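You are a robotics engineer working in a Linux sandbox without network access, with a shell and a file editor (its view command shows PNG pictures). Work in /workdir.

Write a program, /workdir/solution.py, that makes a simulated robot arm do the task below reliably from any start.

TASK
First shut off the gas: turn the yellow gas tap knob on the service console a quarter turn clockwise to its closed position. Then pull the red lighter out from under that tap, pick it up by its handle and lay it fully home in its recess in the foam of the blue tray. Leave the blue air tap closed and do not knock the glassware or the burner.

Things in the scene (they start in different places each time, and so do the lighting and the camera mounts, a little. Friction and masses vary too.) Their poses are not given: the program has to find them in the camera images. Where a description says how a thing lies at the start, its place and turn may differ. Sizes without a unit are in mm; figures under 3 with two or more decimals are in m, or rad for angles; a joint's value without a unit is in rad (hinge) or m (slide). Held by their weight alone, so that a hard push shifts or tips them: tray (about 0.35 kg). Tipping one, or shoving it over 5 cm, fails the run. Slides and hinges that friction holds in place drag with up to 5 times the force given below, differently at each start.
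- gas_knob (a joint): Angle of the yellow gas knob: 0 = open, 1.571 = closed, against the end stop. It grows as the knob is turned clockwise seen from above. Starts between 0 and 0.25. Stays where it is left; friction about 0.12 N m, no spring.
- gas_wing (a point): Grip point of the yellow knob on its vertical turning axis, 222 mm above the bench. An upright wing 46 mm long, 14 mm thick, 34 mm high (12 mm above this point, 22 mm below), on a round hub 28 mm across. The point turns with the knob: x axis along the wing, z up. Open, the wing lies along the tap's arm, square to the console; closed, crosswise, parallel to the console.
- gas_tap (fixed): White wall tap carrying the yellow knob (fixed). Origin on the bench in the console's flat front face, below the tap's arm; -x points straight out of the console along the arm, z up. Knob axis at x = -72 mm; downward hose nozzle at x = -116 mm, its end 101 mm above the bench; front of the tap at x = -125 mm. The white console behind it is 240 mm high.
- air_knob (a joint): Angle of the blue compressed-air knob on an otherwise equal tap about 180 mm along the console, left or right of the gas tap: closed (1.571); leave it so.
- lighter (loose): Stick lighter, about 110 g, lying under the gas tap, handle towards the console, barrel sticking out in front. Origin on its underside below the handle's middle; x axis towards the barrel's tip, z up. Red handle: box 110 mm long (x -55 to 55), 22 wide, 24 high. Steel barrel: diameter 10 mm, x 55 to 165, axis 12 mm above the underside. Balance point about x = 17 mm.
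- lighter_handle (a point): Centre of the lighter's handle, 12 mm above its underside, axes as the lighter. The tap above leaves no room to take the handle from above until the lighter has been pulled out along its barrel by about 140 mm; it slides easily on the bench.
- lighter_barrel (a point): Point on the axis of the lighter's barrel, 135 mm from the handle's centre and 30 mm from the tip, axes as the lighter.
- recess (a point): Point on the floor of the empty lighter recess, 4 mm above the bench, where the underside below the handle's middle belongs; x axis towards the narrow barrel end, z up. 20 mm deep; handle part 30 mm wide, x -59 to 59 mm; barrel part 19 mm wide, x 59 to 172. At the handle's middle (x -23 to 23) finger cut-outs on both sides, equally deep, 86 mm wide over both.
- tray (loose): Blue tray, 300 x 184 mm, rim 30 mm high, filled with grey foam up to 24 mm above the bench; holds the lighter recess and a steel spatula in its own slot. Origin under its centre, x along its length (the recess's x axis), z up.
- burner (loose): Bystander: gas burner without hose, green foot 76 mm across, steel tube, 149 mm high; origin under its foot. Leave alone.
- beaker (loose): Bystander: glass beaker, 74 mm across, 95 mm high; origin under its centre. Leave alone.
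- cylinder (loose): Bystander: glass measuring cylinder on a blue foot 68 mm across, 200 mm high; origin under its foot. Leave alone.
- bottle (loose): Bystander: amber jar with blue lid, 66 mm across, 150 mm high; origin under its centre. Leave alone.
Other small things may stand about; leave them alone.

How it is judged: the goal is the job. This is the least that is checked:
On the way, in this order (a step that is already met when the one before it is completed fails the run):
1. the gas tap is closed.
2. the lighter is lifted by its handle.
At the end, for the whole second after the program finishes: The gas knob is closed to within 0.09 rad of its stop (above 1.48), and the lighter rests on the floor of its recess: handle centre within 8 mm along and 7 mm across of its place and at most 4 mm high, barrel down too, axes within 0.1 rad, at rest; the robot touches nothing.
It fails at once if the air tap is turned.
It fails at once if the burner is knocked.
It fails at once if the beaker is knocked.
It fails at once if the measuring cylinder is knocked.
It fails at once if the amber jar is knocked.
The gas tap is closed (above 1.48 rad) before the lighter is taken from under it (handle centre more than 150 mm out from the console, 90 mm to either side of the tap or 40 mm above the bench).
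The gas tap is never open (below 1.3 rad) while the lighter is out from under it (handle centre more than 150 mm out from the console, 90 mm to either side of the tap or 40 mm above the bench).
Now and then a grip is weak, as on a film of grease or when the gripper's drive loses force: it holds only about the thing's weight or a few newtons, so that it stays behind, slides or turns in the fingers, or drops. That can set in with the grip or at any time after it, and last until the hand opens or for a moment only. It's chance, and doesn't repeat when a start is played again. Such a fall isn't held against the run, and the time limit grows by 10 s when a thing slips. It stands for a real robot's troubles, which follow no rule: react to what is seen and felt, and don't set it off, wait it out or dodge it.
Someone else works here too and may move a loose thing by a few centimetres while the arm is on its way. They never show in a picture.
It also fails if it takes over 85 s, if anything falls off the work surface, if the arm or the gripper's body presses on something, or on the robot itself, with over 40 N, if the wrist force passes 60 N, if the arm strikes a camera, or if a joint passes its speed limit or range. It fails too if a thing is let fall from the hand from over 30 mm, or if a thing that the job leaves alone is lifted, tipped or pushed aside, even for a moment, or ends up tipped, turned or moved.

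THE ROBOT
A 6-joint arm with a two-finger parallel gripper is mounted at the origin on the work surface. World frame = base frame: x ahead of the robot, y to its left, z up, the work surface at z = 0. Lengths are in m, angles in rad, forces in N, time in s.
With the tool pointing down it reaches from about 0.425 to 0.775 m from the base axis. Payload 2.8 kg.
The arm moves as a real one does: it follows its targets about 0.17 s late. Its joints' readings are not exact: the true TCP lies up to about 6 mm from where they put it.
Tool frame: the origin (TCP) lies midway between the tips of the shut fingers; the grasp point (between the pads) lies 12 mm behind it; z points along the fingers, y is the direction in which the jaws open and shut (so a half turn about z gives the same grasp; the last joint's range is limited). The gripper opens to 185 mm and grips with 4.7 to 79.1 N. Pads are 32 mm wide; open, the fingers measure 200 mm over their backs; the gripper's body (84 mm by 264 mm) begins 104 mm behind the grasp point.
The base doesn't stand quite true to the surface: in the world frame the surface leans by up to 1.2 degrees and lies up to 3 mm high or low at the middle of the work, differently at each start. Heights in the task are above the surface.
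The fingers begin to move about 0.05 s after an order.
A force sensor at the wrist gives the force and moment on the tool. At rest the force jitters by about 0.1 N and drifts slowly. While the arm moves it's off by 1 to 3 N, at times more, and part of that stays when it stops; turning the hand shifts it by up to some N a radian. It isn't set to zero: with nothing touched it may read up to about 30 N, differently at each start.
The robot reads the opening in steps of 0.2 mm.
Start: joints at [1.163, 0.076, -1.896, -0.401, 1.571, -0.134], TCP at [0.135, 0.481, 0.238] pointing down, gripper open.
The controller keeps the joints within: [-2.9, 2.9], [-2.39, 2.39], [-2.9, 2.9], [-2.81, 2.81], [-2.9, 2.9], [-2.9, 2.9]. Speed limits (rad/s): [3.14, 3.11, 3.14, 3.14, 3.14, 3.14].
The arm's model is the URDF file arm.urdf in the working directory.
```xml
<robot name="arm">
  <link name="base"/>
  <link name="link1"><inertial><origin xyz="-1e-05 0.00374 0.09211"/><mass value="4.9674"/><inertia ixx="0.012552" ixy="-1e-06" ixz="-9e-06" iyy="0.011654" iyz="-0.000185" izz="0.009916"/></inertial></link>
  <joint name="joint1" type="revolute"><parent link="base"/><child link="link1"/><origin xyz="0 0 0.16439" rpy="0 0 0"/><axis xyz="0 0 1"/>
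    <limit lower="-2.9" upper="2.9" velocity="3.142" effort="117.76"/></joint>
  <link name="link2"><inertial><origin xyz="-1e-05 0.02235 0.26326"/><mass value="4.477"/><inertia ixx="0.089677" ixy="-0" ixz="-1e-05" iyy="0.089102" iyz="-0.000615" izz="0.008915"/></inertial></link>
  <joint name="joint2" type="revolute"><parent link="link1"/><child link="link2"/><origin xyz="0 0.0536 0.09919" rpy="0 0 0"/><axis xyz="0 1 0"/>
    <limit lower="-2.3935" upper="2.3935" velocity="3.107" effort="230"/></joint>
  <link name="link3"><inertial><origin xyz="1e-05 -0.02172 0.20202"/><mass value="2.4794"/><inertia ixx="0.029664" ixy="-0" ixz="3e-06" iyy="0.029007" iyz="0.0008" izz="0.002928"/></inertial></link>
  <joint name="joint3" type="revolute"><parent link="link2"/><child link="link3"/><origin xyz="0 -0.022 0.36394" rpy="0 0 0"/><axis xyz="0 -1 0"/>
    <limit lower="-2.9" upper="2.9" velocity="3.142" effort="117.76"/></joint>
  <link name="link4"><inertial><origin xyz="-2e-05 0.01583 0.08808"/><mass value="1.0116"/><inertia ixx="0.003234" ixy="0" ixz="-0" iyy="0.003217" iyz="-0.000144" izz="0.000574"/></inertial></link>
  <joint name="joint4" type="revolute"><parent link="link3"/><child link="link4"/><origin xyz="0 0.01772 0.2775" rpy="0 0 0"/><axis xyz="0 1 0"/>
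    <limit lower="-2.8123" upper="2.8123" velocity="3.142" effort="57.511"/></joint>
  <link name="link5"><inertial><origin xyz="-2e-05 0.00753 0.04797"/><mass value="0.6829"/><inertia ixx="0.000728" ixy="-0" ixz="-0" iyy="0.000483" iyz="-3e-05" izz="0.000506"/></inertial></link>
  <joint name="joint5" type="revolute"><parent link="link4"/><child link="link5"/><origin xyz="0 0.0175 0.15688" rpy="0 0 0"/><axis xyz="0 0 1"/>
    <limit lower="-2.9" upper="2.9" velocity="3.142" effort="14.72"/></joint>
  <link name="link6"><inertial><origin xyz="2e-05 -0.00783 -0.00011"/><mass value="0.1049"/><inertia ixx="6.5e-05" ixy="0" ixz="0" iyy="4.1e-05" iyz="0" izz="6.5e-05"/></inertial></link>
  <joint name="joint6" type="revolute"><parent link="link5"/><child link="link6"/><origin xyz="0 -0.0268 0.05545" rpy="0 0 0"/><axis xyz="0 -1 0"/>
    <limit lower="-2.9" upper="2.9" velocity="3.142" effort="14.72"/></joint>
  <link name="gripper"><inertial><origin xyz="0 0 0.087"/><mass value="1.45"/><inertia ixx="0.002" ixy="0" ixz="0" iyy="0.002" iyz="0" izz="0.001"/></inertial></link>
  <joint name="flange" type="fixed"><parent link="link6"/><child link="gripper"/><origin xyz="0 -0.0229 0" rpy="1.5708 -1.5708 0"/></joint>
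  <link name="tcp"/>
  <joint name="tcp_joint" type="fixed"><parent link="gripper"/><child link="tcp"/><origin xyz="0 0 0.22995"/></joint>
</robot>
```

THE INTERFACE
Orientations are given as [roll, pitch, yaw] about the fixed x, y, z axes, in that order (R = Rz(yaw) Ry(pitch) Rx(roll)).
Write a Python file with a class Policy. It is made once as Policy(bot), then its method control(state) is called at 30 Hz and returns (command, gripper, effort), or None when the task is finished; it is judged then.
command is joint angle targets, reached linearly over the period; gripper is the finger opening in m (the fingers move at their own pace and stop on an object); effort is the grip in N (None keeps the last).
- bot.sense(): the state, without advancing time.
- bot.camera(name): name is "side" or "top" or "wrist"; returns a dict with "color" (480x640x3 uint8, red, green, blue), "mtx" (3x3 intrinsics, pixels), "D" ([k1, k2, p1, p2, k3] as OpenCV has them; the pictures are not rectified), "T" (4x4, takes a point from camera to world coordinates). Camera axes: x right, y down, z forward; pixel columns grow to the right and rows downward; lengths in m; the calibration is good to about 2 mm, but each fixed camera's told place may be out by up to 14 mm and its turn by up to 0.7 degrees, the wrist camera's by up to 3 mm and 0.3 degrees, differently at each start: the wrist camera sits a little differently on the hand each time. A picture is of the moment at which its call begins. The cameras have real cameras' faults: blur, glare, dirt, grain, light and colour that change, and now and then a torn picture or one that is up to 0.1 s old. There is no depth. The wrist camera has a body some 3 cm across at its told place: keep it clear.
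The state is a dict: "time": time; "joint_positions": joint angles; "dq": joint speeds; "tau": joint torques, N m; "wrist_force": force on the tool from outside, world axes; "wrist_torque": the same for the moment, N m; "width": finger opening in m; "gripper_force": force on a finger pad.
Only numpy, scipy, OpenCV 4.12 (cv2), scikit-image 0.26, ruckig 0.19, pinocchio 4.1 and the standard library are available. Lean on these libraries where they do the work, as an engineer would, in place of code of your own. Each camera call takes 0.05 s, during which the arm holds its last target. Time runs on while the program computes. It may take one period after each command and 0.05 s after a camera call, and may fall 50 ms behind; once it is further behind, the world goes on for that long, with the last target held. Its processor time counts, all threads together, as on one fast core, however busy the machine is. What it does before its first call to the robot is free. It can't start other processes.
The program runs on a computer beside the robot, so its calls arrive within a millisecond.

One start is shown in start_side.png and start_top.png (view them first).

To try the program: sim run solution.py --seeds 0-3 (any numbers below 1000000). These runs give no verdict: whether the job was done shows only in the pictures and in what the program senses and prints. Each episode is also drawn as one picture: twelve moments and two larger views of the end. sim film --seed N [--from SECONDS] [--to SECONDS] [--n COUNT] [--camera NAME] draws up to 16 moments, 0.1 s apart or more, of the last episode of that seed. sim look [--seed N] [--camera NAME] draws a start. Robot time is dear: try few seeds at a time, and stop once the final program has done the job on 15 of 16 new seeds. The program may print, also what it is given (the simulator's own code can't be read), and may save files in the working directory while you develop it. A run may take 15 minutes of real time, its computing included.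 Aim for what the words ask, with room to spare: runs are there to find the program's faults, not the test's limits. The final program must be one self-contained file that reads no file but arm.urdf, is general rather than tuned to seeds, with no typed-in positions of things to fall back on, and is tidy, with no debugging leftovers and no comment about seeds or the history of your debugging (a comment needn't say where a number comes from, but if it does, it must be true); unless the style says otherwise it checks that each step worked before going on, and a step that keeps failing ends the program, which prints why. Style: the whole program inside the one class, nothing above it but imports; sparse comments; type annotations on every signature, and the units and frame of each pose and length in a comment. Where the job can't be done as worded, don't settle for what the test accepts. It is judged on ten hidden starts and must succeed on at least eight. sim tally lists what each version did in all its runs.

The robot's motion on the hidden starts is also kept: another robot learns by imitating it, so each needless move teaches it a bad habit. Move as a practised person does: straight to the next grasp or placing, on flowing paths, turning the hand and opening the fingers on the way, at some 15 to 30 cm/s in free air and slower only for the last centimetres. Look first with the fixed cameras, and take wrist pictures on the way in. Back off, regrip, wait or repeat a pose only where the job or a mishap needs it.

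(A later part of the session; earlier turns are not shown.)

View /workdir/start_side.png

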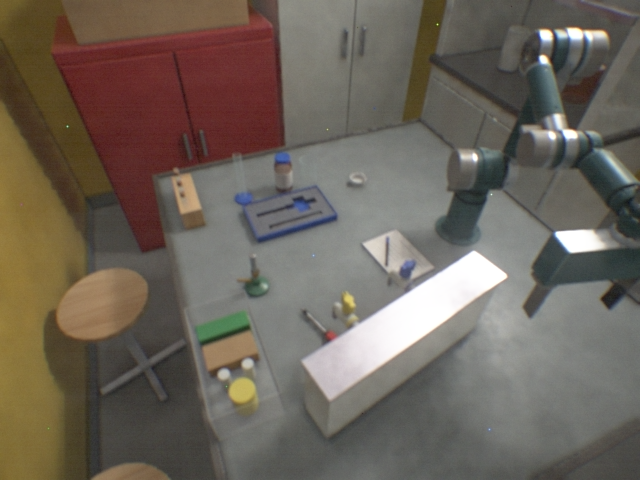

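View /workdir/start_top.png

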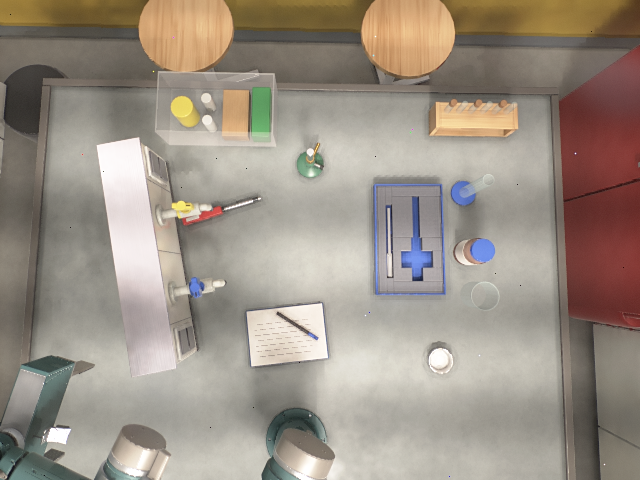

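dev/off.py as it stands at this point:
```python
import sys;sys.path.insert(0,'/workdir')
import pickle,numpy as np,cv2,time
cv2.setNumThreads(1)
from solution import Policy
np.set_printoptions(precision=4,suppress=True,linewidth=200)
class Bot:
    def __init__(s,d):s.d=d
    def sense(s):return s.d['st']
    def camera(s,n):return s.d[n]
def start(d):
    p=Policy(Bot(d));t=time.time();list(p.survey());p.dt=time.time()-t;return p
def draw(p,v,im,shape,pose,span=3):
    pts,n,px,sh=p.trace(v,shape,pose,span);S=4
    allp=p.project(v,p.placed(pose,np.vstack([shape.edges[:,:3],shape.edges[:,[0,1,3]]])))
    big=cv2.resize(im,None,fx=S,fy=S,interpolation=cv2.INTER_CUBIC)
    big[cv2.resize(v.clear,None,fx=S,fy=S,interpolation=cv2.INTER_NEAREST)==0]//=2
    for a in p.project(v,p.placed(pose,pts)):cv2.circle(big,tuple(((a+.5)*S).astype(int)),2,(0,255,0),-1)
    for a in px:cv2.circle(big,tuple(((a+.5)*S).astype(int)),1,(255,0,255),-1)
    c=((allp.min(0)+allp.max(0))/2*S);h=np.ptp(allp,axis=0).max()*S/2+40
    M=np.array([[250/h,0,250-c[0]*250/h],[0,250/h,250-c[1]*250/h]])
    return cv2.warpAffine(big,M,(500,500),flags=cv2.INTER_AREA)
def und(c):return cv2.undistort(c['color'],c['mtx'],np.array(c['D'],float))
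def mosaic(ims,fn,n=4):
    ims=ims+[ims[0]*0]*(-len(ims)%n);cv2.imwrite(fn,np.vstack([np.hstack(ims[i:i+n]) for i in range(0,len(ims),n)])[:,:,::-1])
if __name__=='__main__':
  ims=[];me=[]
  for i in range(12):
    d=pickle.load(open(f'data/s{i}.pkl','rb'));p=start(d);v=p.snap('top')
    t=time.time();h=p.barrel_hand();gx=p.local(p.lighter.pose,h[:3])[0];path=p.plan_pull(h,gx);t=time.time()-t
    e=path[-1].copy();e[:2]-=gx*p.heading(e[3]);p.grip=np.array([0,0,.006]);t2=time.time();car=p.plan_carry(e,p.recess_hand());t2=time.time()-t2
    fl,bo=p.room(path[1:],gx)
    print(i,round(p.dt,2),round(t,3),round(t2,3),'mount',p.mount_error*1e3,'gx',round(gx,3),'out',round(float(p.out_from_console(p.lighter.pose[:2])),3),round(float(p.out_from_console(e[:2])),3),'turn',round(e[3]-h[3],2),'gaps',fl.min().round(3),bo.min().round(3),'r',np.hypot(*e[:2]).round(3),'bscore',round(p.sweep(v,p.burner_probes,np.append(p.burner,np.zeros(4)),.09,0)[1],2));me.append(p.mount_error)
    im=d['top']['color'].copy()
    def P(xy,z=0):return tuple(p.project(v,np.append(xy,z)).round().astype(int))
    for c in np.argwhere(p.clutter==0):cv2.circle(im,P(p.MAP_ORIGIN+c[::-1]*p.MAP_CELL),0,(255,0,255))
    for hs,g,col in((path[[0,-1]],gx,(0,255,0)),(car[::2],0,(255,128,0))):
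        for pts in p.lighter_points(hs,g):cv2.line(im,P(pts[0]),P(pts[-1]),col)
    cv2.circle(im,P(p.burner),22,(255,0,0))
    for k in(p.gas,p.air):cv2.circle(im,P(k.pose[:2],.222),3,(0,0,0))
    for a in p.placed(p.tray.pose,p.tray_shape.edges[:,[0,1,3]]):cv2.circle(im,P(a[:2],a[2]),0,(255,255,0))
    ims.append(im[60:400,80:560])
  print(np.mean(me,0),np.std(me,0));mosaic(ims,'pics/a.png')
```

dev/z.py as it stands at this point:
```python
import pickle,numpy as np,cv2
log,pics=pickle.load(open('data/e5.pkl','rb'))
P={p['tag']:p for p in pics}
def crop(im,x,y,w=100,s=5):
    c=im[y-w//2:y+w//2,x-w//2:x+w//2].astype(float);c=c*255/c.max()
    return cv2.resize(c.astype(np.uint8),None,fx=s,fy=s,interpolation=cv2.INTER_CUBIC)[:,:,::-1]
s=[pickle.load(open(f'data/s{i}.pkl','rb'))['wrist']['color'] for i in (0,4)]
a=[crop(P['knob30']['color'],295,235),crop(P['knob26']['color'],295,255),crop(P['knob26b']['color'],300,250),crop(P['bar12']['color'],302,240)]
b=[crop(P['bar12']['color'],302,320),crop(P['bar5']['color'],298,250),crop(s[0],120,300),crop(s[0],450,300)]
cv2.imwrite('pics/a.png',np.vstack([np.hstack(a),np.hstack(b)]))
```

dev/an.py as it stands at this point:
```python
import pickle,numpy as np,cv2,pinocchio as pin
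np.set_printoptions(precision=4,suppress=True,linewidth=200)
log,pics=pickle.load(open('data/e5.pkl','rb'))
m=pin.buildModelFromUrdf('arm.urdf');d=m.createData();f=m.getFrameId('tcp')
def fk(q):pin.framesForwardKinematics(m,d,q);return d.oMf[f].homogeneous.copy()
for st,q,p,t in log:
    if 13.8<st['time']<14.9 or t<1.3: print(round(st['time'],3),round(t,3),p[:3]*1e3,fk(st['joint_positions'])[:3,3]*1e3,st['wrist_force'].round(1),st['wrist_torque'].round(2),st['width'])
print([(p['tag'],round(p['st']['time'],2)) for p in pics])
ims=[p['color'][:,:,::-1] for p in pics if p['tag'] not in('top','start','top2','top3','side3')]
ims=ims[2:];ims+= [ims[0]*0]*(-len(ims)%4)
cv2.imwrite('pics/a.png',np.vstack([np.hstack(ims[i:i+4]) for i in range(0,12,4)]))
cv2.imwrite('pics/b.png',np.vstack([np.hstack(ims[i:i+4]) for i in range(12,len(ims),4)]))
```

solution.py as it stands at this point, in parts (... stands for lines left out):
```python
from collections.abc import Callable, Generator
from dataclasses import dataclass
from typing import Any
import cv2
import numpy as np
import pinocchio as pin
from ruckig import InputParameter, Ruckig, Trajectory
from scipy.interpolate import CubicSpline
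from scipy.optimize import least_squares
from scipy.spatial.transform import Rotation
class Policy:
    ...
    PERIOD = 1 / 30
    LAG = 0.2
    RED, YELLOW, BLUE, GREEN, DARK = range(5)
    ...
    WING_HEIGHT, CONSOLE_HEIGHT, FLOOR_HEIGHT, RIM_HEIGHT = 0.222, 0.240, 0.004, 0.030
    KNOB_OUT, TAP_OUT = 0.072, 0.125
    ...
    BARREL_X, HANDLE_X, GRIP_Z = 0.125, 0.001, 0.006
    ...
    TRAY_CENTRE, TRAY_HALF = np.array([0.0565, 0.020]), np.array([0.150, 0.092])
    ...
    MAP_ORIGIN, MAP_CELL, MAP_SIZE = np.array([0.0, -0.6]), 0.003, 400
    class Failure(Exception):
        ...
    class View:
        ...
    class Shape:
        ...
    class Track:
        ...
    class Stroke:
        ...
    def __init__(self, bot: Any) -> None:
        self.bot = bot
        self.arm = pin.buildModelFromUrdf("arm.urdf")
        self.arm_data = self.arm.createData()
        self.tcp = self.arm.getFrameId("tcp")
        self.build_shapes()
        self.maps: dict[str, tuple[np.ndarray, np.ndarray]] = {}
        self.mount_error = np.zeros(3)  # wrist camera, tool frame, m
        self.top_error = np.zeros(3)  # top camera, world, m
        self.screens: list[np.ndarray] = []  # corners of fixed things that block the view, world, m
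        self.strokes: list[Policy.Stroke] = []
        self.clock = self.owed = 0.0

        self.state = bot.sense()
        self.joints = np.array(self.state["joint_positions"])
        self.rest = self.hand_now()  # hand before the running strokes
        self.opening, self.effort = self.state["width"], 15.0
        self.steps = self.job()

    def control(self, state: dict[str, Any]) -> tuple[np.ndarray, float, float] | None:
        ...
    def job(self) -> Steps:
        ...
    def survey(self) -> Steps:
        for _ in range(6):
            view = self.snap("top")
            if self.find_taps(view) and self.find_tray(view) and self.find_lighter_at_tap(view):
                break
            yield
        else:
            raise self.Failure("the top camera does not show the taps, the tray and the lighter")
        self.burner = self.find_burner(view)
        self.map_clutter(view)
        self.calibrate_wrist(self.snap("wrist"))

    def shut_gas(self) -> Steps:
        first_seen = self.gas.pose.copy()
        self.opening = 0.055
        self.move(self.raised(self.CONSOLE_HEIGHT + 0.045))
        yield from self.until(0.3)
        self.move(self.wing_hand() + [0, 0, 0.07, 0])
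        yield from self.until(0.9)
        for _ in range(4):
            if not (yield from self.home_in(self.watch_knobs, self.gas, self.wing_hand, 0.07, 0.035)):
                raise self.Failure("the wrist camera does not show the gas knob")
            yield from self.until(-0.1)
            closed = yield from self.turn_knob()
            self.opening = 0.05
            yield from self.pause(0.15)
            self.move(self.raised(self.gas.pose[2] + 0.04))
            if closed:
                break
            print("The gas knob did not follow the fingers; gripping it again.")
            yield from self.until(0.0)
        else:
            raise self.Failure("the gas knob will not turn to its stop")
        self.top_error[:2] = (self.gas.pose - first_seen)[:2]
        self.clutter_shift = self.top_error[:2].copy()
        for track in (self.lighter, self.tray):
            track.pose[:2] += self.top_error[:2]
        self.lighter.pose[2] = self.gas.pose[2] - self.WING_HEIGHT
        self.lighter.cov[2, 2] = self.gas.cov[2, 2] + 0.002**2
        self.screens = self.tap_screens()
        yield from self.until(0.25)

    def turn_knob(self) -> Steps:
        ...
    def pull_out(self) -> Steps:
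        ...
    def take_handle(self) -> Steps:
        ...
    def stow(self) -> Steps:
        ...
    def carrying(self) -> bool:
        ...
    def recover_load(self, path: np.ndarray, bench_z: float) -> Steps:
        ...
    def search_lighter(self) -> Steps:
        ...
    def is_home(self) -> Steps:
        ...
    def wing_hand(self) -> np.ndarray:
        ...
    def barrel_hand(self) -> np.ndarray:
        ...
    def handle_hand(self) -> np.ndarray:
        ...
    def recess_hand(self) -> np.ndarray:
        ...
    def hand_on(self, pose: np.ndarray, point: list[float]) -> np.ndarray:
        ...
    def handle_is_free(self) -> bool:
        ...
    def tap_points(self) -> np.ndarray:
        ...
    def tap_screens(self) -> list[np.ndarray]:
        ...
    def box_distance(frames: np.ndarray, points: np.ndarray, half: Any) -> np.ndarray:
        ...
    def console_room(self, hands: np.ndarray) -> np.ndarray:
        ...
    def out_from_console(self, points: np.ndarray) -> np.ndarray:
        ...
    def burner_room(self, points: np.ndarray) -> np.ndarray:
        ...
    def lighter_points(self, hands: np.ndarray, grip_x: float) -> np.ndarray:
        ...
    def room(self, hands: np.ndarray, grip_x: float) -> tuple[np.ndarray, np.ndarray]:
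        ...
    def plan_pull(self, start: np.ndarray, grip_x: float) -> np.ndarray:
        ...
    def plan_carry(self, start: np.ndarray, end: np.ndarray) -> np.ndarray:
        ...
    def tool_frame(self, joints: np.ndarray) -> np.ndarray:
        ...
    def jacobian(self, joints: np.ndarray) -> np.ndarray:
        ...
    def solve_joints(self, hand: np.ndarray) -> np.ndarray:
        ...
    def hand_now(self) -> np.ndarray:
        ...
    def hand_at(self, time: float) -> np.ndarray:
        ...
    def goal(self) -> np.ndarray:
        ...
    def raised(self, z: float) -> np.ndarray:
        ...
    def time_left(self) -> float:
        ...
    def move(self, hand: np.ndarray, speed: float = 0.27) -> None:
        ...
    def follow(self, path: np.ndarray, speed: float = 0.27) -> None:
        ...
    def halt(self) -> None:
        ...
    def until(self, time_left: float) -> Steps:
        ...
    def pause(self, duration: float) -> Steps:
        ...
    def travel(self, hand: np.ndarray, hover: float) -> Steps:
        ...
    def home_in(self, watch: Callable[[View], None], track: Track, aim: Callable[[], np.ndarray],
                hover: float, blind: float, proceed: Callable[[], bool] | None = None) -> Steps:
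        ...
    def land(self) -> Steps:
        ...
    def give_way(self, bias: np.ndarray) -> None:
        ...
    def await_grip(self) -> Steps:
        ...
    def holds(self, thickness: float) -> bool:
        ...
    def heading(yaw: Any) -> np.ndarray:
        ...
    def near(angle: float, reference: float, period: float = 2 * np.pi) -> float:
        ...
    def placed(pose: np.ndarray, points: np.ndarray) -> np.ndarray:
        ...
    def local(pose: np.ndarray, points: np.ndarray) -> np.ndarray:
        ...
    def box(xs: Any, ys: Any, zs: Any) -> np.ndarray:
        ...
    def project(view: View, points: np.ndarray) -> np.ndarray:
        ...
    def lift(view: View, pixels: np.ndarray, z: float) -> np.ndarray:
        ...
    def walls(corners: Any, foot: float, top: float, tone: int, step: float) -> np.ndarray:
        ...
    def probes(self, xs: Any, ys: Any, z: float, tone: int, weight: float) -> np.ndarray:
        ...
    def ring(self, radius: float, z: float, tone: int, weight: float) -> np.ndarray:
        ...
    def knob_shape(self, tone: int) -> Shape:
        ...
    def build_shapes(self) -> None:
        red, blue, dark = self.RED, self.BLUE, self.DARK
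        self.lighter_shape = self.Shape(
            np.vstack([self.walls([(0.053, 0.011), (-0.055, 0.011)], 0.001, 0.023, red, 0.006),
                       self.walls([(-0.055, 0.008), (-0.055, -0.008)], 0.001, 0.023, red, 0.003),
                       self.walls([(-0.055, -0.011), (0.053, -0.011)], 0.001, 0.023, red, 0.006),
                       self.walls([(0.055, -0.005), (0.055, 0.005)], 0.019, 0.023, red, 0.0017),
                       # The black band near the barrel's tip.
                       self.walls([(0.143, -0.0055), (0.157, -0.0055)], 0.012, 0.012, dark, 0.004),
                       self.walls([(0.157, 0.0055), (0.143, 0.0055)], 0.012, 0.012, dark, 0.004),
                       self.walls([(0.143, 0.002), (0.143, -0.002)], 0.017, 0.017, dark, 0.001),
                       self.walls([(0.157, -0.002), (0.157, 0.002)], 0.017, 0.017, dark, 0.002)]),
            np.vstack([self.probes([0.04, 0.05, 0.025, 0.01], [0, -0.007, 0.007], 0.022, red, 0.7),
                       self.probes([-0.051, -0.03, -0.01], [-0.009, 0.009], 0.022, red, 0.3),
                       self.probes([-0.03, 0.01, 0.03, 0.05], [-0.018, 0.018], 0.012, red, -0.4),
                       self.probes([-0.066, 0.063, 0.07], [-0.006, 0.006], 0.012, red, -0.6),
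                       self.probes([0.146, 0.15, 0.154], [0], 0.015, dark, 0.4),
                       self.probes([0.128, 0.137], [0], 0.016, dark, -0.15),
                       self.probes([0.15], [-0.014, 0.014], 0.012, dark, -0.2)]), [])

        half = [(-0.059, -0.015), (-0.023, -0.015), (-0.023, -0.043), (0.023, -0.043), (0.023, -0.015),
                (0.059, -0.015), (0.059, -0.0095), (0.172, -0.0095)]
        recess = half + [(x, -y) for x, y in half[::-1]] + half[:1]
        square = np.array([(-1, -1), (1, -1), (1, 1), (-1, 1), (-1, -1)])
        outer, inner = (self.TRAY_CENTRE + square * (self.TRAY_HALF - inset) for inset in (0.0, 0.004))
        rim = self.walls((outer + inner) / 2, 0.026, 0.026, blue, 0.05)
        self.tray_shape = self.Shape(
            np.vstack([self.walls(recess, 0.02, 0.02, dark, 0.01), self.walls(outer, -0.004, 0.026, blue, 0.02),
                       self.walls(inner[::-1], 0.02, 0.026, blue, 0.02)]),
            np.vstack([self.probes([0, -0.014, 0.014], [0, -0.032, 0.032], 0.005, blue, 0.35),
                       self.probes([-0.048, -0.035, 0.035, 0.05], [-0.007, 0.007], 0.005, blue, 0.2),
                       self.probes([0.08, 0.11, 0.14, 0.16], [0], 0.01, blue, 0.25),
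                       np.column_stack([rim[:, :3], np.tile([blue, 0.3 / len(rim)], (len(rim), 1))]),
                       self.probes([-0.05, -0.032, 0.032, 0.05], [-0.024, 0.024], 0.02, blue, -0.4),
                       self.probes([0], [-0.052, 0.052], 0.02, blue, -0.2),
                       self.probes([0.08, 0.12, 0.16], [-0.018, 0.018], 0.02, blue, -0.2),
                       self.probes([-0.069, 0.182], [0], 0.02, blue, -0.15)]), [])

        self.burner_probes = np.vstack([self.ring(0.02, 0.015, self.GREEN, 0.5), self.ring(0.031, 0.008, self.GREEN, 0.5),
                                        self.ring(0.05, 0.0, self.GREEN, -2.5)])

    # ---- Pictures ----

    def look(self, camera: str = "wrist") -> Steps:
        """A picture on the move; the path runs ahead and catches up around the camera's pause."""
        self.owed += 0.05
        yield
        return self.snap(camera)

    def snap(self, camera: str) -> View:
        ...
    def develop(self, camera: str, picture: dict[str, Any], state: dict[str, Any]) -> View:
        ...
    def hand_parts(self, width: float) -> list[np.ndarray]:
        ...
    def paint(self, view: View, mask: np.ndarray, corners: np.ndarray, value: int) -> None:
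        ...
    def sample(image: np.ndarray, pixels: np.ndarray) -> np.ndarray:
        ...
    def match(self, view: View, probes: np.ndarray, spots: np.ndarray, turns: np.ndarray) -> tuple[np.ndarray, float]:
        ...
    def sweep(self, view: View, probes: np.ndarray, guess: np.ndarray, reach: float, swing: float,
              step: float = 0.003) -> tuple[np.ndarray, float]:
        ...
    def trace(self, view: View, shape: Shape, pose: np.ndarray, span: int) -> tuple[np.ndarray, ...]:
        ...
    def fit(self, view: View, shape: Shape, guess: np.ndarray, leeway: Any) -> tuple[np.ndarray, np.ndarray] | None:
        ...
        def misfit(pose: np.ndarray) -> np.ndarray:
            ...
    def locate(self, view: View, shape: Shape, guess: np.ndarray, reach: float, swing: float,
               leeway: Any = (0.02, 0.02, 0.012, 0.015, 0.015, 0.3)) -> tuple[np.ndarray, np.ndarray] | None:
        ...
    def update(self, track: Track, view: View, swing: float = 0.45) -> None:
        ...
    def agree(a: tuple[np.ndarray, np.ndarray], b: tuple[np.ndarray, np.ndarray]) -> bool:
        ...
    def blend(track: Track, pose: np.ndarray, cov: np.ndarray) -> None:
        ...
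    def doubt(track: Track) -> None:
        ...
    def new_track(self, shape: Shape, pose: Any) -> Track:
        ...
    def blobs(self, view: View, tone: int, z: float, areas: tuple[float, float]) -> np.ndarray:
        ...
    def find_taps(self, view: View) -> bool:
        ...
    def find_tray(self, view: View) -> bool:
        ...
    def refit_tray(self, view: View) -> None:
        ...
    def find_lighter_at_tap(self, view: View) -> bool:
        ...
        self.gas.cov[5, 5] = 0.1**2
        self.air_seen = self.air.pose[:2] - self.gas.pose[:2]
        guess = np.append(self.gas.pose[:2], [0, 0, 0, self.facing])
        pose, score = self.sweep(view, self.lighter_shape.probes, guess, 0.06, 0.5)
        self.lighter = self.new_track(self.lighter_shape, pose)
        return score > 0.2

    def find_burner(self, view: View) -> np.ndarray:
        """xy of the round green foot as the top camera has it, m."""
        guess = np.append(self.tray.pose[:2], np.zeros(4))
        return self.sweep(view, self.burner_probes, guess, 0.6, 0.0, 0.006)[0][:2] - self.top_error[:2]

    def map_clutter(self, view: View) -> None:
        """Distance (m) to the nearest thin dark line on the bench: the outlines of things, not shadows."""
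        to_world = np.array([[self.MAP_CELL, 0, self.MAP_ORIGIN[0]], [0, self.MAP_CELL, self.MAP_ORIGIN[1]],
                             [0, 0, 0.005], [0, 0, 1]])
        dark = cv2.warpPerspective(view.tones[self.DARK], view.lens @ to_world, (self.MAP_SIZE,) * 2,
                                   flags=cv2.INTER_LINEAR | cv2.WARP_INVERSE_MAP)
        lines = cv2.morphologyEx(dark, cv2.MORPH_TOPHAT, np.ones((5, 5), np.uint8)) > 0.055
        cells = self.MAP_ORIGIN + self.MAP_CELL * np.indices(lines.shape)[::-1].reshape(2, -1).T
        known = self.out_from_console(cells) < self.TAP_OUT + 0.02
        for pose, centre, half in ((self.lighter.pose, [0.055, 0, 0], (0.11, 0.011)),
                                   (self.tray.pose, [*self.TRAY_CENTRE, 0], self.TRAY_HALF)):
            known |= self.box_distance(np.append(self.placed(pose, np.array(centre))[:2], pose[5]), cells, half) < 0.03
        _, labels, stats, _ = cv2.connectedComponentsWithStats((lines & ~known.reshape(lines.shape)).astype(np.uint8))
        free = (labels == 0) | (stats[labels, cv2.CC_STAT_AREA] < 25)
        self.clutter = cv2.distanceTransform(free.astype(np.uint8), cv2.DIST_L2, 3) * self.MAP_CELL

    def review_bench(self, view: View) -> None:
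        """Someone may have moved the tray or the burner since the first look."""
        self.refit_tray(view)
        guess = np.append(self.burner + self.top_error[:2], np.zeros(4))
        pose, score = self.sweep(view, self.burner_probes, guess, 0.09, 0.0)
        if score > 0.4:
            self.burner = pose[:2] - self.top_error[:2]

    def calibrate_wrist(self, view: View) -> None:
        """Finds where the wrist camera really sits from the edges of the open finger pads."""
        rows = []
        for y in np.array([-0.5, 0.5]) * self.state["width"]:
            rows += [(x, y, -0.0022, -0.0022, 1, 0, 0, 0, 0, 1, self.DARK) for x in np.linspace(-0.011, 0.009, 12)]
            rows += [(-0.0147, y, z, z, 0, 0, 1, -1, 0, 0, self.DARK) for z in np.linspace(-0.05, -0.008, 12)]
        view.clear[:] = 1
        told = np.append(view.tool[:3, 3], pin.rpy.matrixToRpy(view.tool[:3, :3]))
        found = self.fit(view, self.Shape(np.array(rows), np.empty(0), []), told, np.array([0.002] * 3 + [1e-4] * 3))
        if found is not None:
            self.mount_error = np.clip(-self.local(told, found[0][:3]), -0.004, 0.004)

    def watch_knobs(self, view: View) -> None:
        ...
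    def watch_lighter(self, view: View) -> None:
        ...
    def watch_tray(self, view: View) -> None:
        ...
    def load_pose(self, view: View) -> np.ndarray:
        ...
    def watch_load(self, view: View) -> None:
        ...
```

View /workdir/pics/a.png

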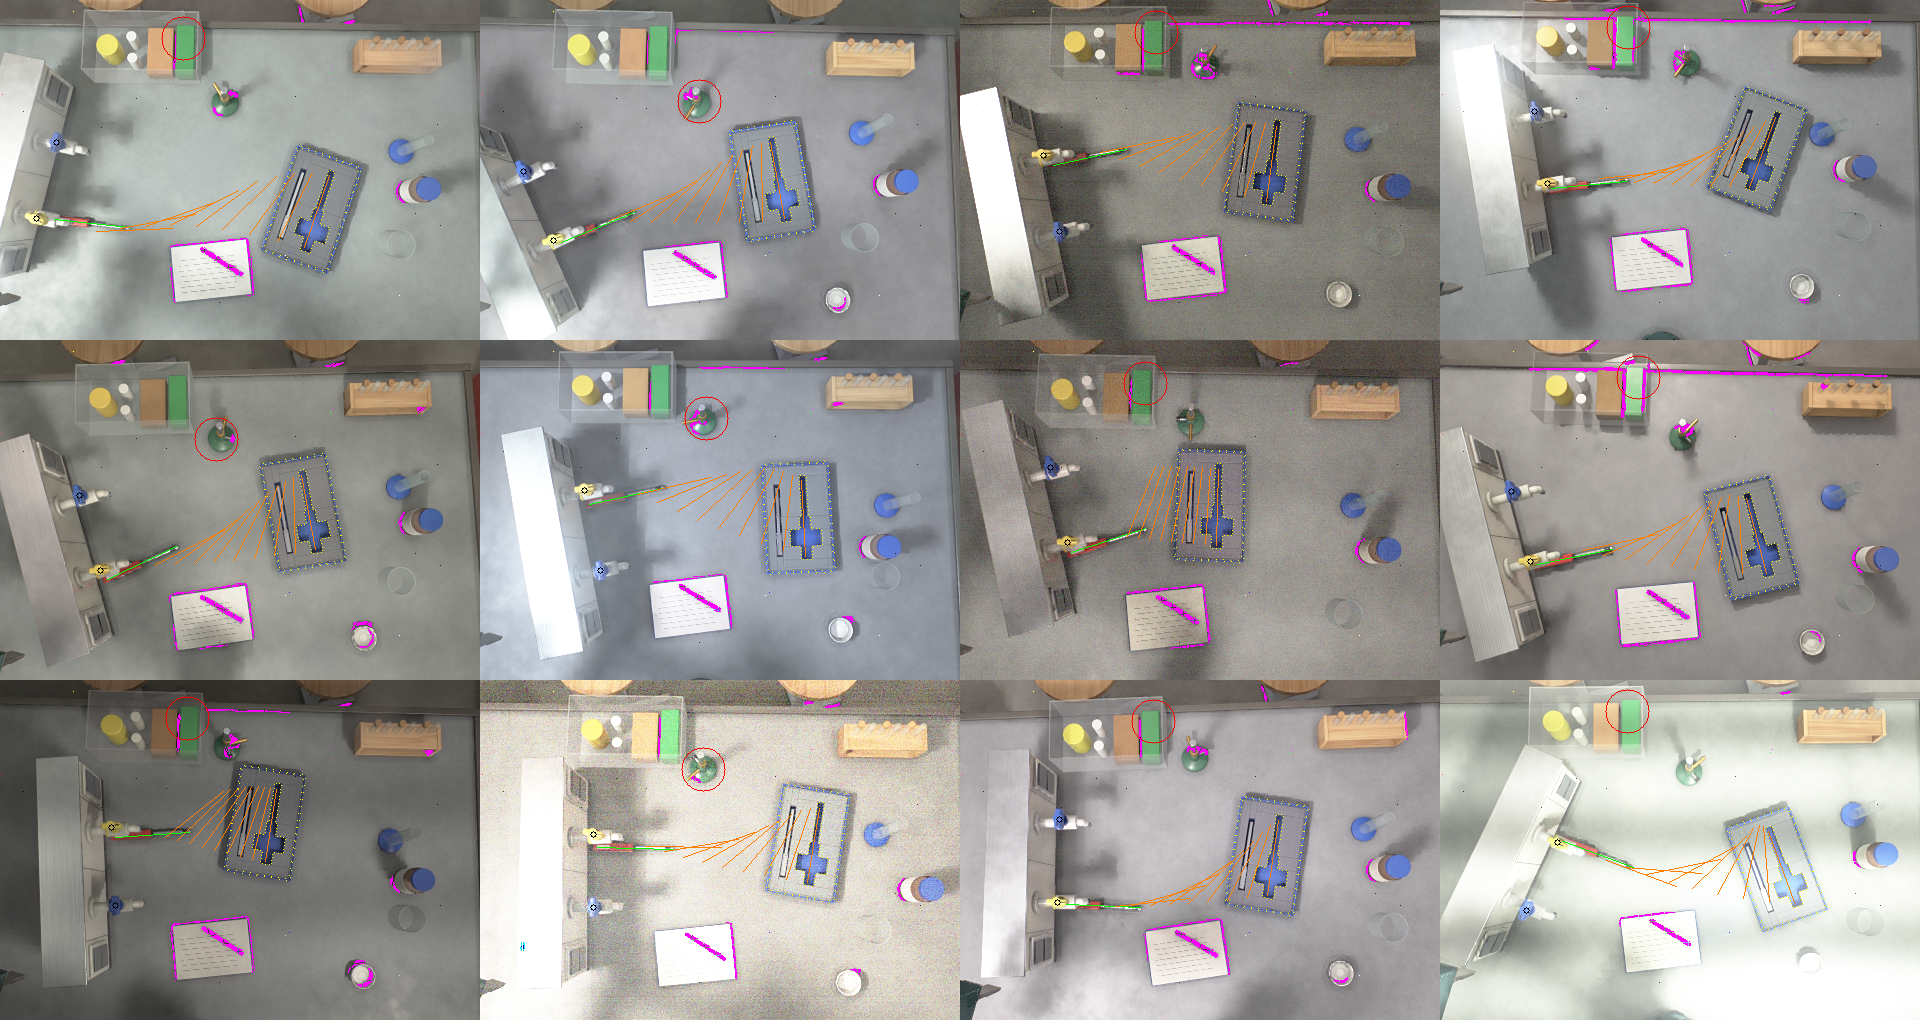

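```bash
cd /workdir; python - <<'E'
s=open('solution.py').read()
def rep(a,b):
    global s
    assert a in s,a
    s=s.replace(a,b)
rep('''        self.burner = self.find_burner(view)
''','''        self.find_burner(view)
''')
i=s.index('    def find_burner');j=s.index('    def map_clutter')
s=s[:i]+'''    def find_burner(self, view: View) -> None:
        """The burner's foot is the round green patch 76 mm across."""
        for level in (0.16, 0.1, 0.06):
            green = cv2.GaussianBlur(view.tones[self.GREEN], (0, 0), 1.2) > level
            green = cv2.morphologyEx(green.astype(np.uint8), cv2.MORPH_CLOSE, np.ones((5, 5), np.uint8))
            feet = []
            for outline in cv2.findContours(green, cv2.RETR_EXTERNAL, cv2.CHAIN_APPROX_SIMPLE)[0]:
                hull = self.lift(view, cv2.convexHull(outline)[:, 0], 0.005)[:, :2].astype(np.float32)
                centre, radius = cv2.minEnclosingCircle(hull)
                filled = cv2.contourArea(hull) / (np.pi * radius**2 + 1e-9)
                if 0.03 < radius < 0.046 and filled > 0.65:
                    feet.append((filled, *centre))
            if feet:
                self.burner = np.array(max(feet)[1:]) - self.top_error[:2]
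                return

'''+s[j:]
rep('''        guess = np.append(self.burner + self.top_error[:2], np.zeros(4))
        pose, score = self.sweep(view, self.burner_probes, guess, 0.09, 0.0)
        if score > 0.4:
            self.burner = pose[:2] - self.top_error[:2]
''','''        self.find_burner(view)
''')
i=s.index('\n        self.burner_probes =');j=s.index('\n    # ---- Pictures')
s=s[:i]+s[j:]
rep("        self.strokes: list[Policy.Stroke] = []\n","        self.burner = np.full(2, 1e3)  # xy as the top camera has it, m; out of reach until seen\n        self.strokes: list[Policy.Stroke] = []\n")
rep("-0.0022, -0.0022","-0.0008, -0.0008");rep("-0.0147","-0.0158")
rep("cv2.warpPerspective(view.tones[self.DARK], view","cv2.warpPerspective(view.tones[self.DARK] + 0.5 * view.tones[self.BLUE], view")
rep("> 0.055\n","> 0.045\n")
rep("        self.clutter_shift = self.top_error[:2].copy()\n","")
open('solution.py','w').write(s)
t=open('dev/off.py').read()
t=t.replace(",'bscore',round(p.sweep(v,p.burner_probes,np.append(p.burner,np.zeros(4)),.09,0)[1],2)","")
open('dev/off.py','w').write(t)
E
python dev/off.py | tail -13
cat > dev/w.py <<'E'
from off import *
log,pics=pickle.load(open('data/e5.pkl','rb'))
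p=start(dict(st=pics[0]['st'],top=pics[0],wrist=pics[1]));print(p.mount_error,p.facing,p.gas.pose,p.lighter.pose,p.tray.pose);ims=[]
for c in pics[2:]:
    if c['name']!='wrist':continue
    t=time.time();v=p.develop('wrist',c,c['st']);t1=time.time()-t;tag=c['tag']
    if 'knob' in tag and tag!='knob26b': trs=[p.gas,p.air]
    elif 'bar' in tag or tag=='knob26b': trs=[p.lighter];p.screens=p.tap_screens();v=p.develop('wrist',c,c['st'])
    elif 'tray' in tag: trs=[p.tray]
    else: continue
    for tr in trs:
        t=time.time();f=p.locate(v,tr.shape,tr.pose,.06,.45);t2=time.time()-t
        sc=p.sweep(v,tr.shape.probes,tr.pose,.06,.45)[1];p.update(tr,v)
        print(tag,round(c['st']['time'],2),'v',np.linalg.norm(v.twist[:3]).round(2),'t',round(t1,3),round(t2,3),'sc',round(sc,2),None if f is None else (f[0]*1e3).round(1),None if f is None else (np.sqrt(np.diag(f[1]))*1e3).round(1),'->',(tr.pose*1e3).round(1),tr.agreed,tr.rival is not None)
        if f is not None:ims.append(draw(p,v,und(c),tr.shape,f[0]))
mosaic(ims,'pics/b.png',5)
E
python dev/w.py
```

View /workdir/pics/a.png

View /workdir/pics/b.png

```text
0 0.45 0.029 0.02 mount [ 1.0585 -0.8136  1.0317] gx 0.125 out 0.079 0.2 turn 0.15 gaps 0.029 0.056 r 0.484
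1 0.37 0.025 0.02 mount [0.601  1.9085 0.4435] gx 0.125 out 0.071 0.21 turn -0.0 gaps 0.07 0.052 r 0.467
2 0.34 0.028 0.019 mount [ 1.5408 -0.6915 -0.9407] gx 0.125 out 0.071 0.21 turn -0.0 gaps 0.149 0.052 r 0.639
3 0.34 0.025 0.018 mount [-0.7325 -0.1555  1.3188] gx 0.125 out 0.074 0.21 turn -0.0 gaps 0.09 0.055 r 0.51
4 0.38 0.036 0.016 mount [-1.1028 -0.2562 -2.1812] gx 0.125 out 0.07 0.21 turn -0.0 gaps 0.086 0.049 r 0.454
5 0.26 0.026 0.017 mount [-2.9337 -0.8026 -1.243 ] gx 0.125 out 0.071 0.19 turn -0.0 gaps 0.078 0.018 r 0.607
6 0.29 0.023 0.013 mount [-0.3461 -1.0524  1.9911] gx 0.125 out 0.074 0.21 turn 0.9 gaps 0.036 0.026 r 0.542
7 0.31 0.025 0.019 mount [-0.3359  0.3964  0.5884] gx 0.125 out 0.069 0.2 turn -0.0 gaps 0.074 0.049 r 0.481
8 0.26 0.022 0.016 mount [-0.0466  0.774   0.2824] gx 0.125 out 0.078 0.21 turn 0.6 gaps 0.027 0.059 r 0.62
9 0.26 0.019 0.014 mount [-0.6214 -1.3915  0.3714] gx 0.125 out 0.074 0.21 turn -0.0 gaps 0.122 0.051 r 0.59
10 0.3 0.023 0.01 mount [ 0.9402  1.8706 -1.2371] gx 0.125 out 0.072 0.21 turn 0.15 gaps 0.031 0.054 r 0.439
11 0.26 0.021 0.014 mount [ 1.6074 -1.3406 -1.3211] gx 0.125 out 0.078 0.21 turn -0.0 gaps 0.049 0.058 r 0.479
[-0.     -0.0001 -0.0001] [0.0012 0.0011 0.0012]
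[-0.0029 -0.0008 -0.0013] -1.3640246511212455 [0.5676 0.2624 0.222  0.     0.     1.6576] [ 0.5646  0.2624  0.      0.      0.     -1.364 ] [ 0.4537 -0.2878  0.004   0.      0.      0.0275]
toknob 1.21 v 0.09 t 0.032 0.001 sc 0.0 None None -> [ 567.6  262.4  222.     0.     0.  1657.6] 0 False
toknob 1.21 v 0.09 t 0.032 0.001 sc 0.0 None None -> [379.  222.9 222.    0.    0.  206.8] 0 False
toknob 1.66 v 0.36 t 0.024 0.001 sc 0.0 None None -> [ 567.6  262.4  222.     0.     0.  1657.6] 0 False
toknob 1.66 v 0.36 t 0.024 0.001 sc 0.0 None None -> [379.  222.9 222.    0.    0.  206.8] 0 False
toknob 2.11 v 0.44 t 0.024 0.002 sc 0.0 None None -> [ 567.6  262.4  222.     0.     0.  1657.6] 0 False
toknob 2.11 v 0.44 t 0.024 0.001 sc 0.0 None None -> [379.  222.9 222.    0.    0.  206.8] 0 False
toknob 2.56 v 0.2 t 0.023 0.006 sc 0.77 None None -> [ 567.6  262.4  222.     0.     0.  1657.6] 0 False
toknob 2.56 v 0.2 t 0.023 0.006 sc 0.72 None None -> [379.  222.9 222.    0.    0.  206.8] 0 False
knob30 3.31 v 0.0 t 0.022 0.043 sc 0.95 None None -> [ 567.6  262.4  222.     0.     0.  1657.6] 0 False
knob30 3.31 v 0.0 t 0.022 0.047 sc 0.84 [357.5 215.3 197.6  10.6  15.9 268.7] [ 1.3  0.8  1.9  8.9 13.  13.8] -> [379.  222.9 222.    0.    0.  206.8] 0 True
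knob26 4.53 v 0.0 t 0.031 0.008 sc 0.81 None None -> [ 567.6  262.4  222.     0.     0.  1657.6] 0 False
knob26 4.53 v 0.0 t 0.031 0.008 sc 0.76 None None -> [379.  222.9 222.    0.    0.  206.8] 0 True
knob26b 6.31 v 0.0 t 0.028 0.04 sc 0.82 None None -> [  564.6   262.4     0.      0.      0.  -1364. ] 0 False
tobarrel 6.79 v 0.05 t 0.023 0.041 sc 0.82 None None -> [  564.6   262.4     0.      0.      0.  -1364. ] 0 False
tobarrel 7.24 v 0.16 t 0.023 0.043 sc 0.43 None None -> [  564.6   262.4     0.      0.      0.  -1364. ] 0 False
tobarrel 7.69 v 0.09 t 0.021 0.038 sc 0.54 [  560.    269.2     3.4    -0.     -2.2 -1343.6] [ 0.7  0.7  1.9 15.  14.9  5.2] -> [  560.1   269.3     2.6    -0.     -0.7 -1344.4] 1 False
bar26 8.31 v 0.0 t 0.022 0.002 sc 0.0 None None -> [  560.1   269.3     2.6    -0.     -0.7 -1344.4] 1 False
tobarrel 8.79 v 0.13 t 0.022 0.002 sc 0.0 None None -> [  560.1   269.3     2.6    -0.     -0.7 -1344.4] 1 False
tobarrel 9.24 v 0.19 t 0.022 0.001 sc 0.0 None None -> [  560.1   269.3     2.6    -0.     -0.7 -1344.4] 1 False
bar12 9.82 v 0.01 t 0.021 0.001 sc 0.0 None None -> [  560.1   269.3     2.6    -0.     -0.7 -1344.4] 1 False
bar5 11.01 v 0.0 t 0.022 0.001 sc 0.0 None None -> [  560.1   269.3     2.6    -0.     -0.7 -1344.4] 1 False
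totray 15.82 v 0.05 t 0.021 0.001 sc 0.0 None None -> [ 453.7 -287.8    4.     0.     0.    27.5] 0 False
totray 16.27 v 0.23 t 0.023 0.001 sc 0.0 None None -> [ 453.7 -287.8    4.     0.     0.    27.5] 0 False
totray 16.73 v 0.34 t 0.022 0.053 sc 0.66 None None -> [ 453.7 -287.8    4.     0.     0.    27.5] 0 False
totray 17.18 v 0.27 t 0.021 0.054 sc 0.77 None None -> [ 453.7 -287.8    4.     0.     0.    27.5] 0 False
totray 17.62 v 0.09 t 0.022 0.053 sc 0.75 [ 457.1 -287.    -1.    19.5    0.7   34.3] [ 0.3  0.3  0.8 10.5  6.   2.2] -> [ 457.1 -287.1   -0.5    5.9    0.7   34.3] 1 False
tray10 18.24 v 0.0 t 0.022 0.054 sc 0.78 None None -> [ 457.1 -287.1   -0.5    5.9    0.7   34.3] 1 False
tray5 19.32 v 0.0 t 0.022 0.051 sc 0.66 None None -> [ 457.1 -287.1   -0.5    5.9    0.7   34.3] 1 False
```

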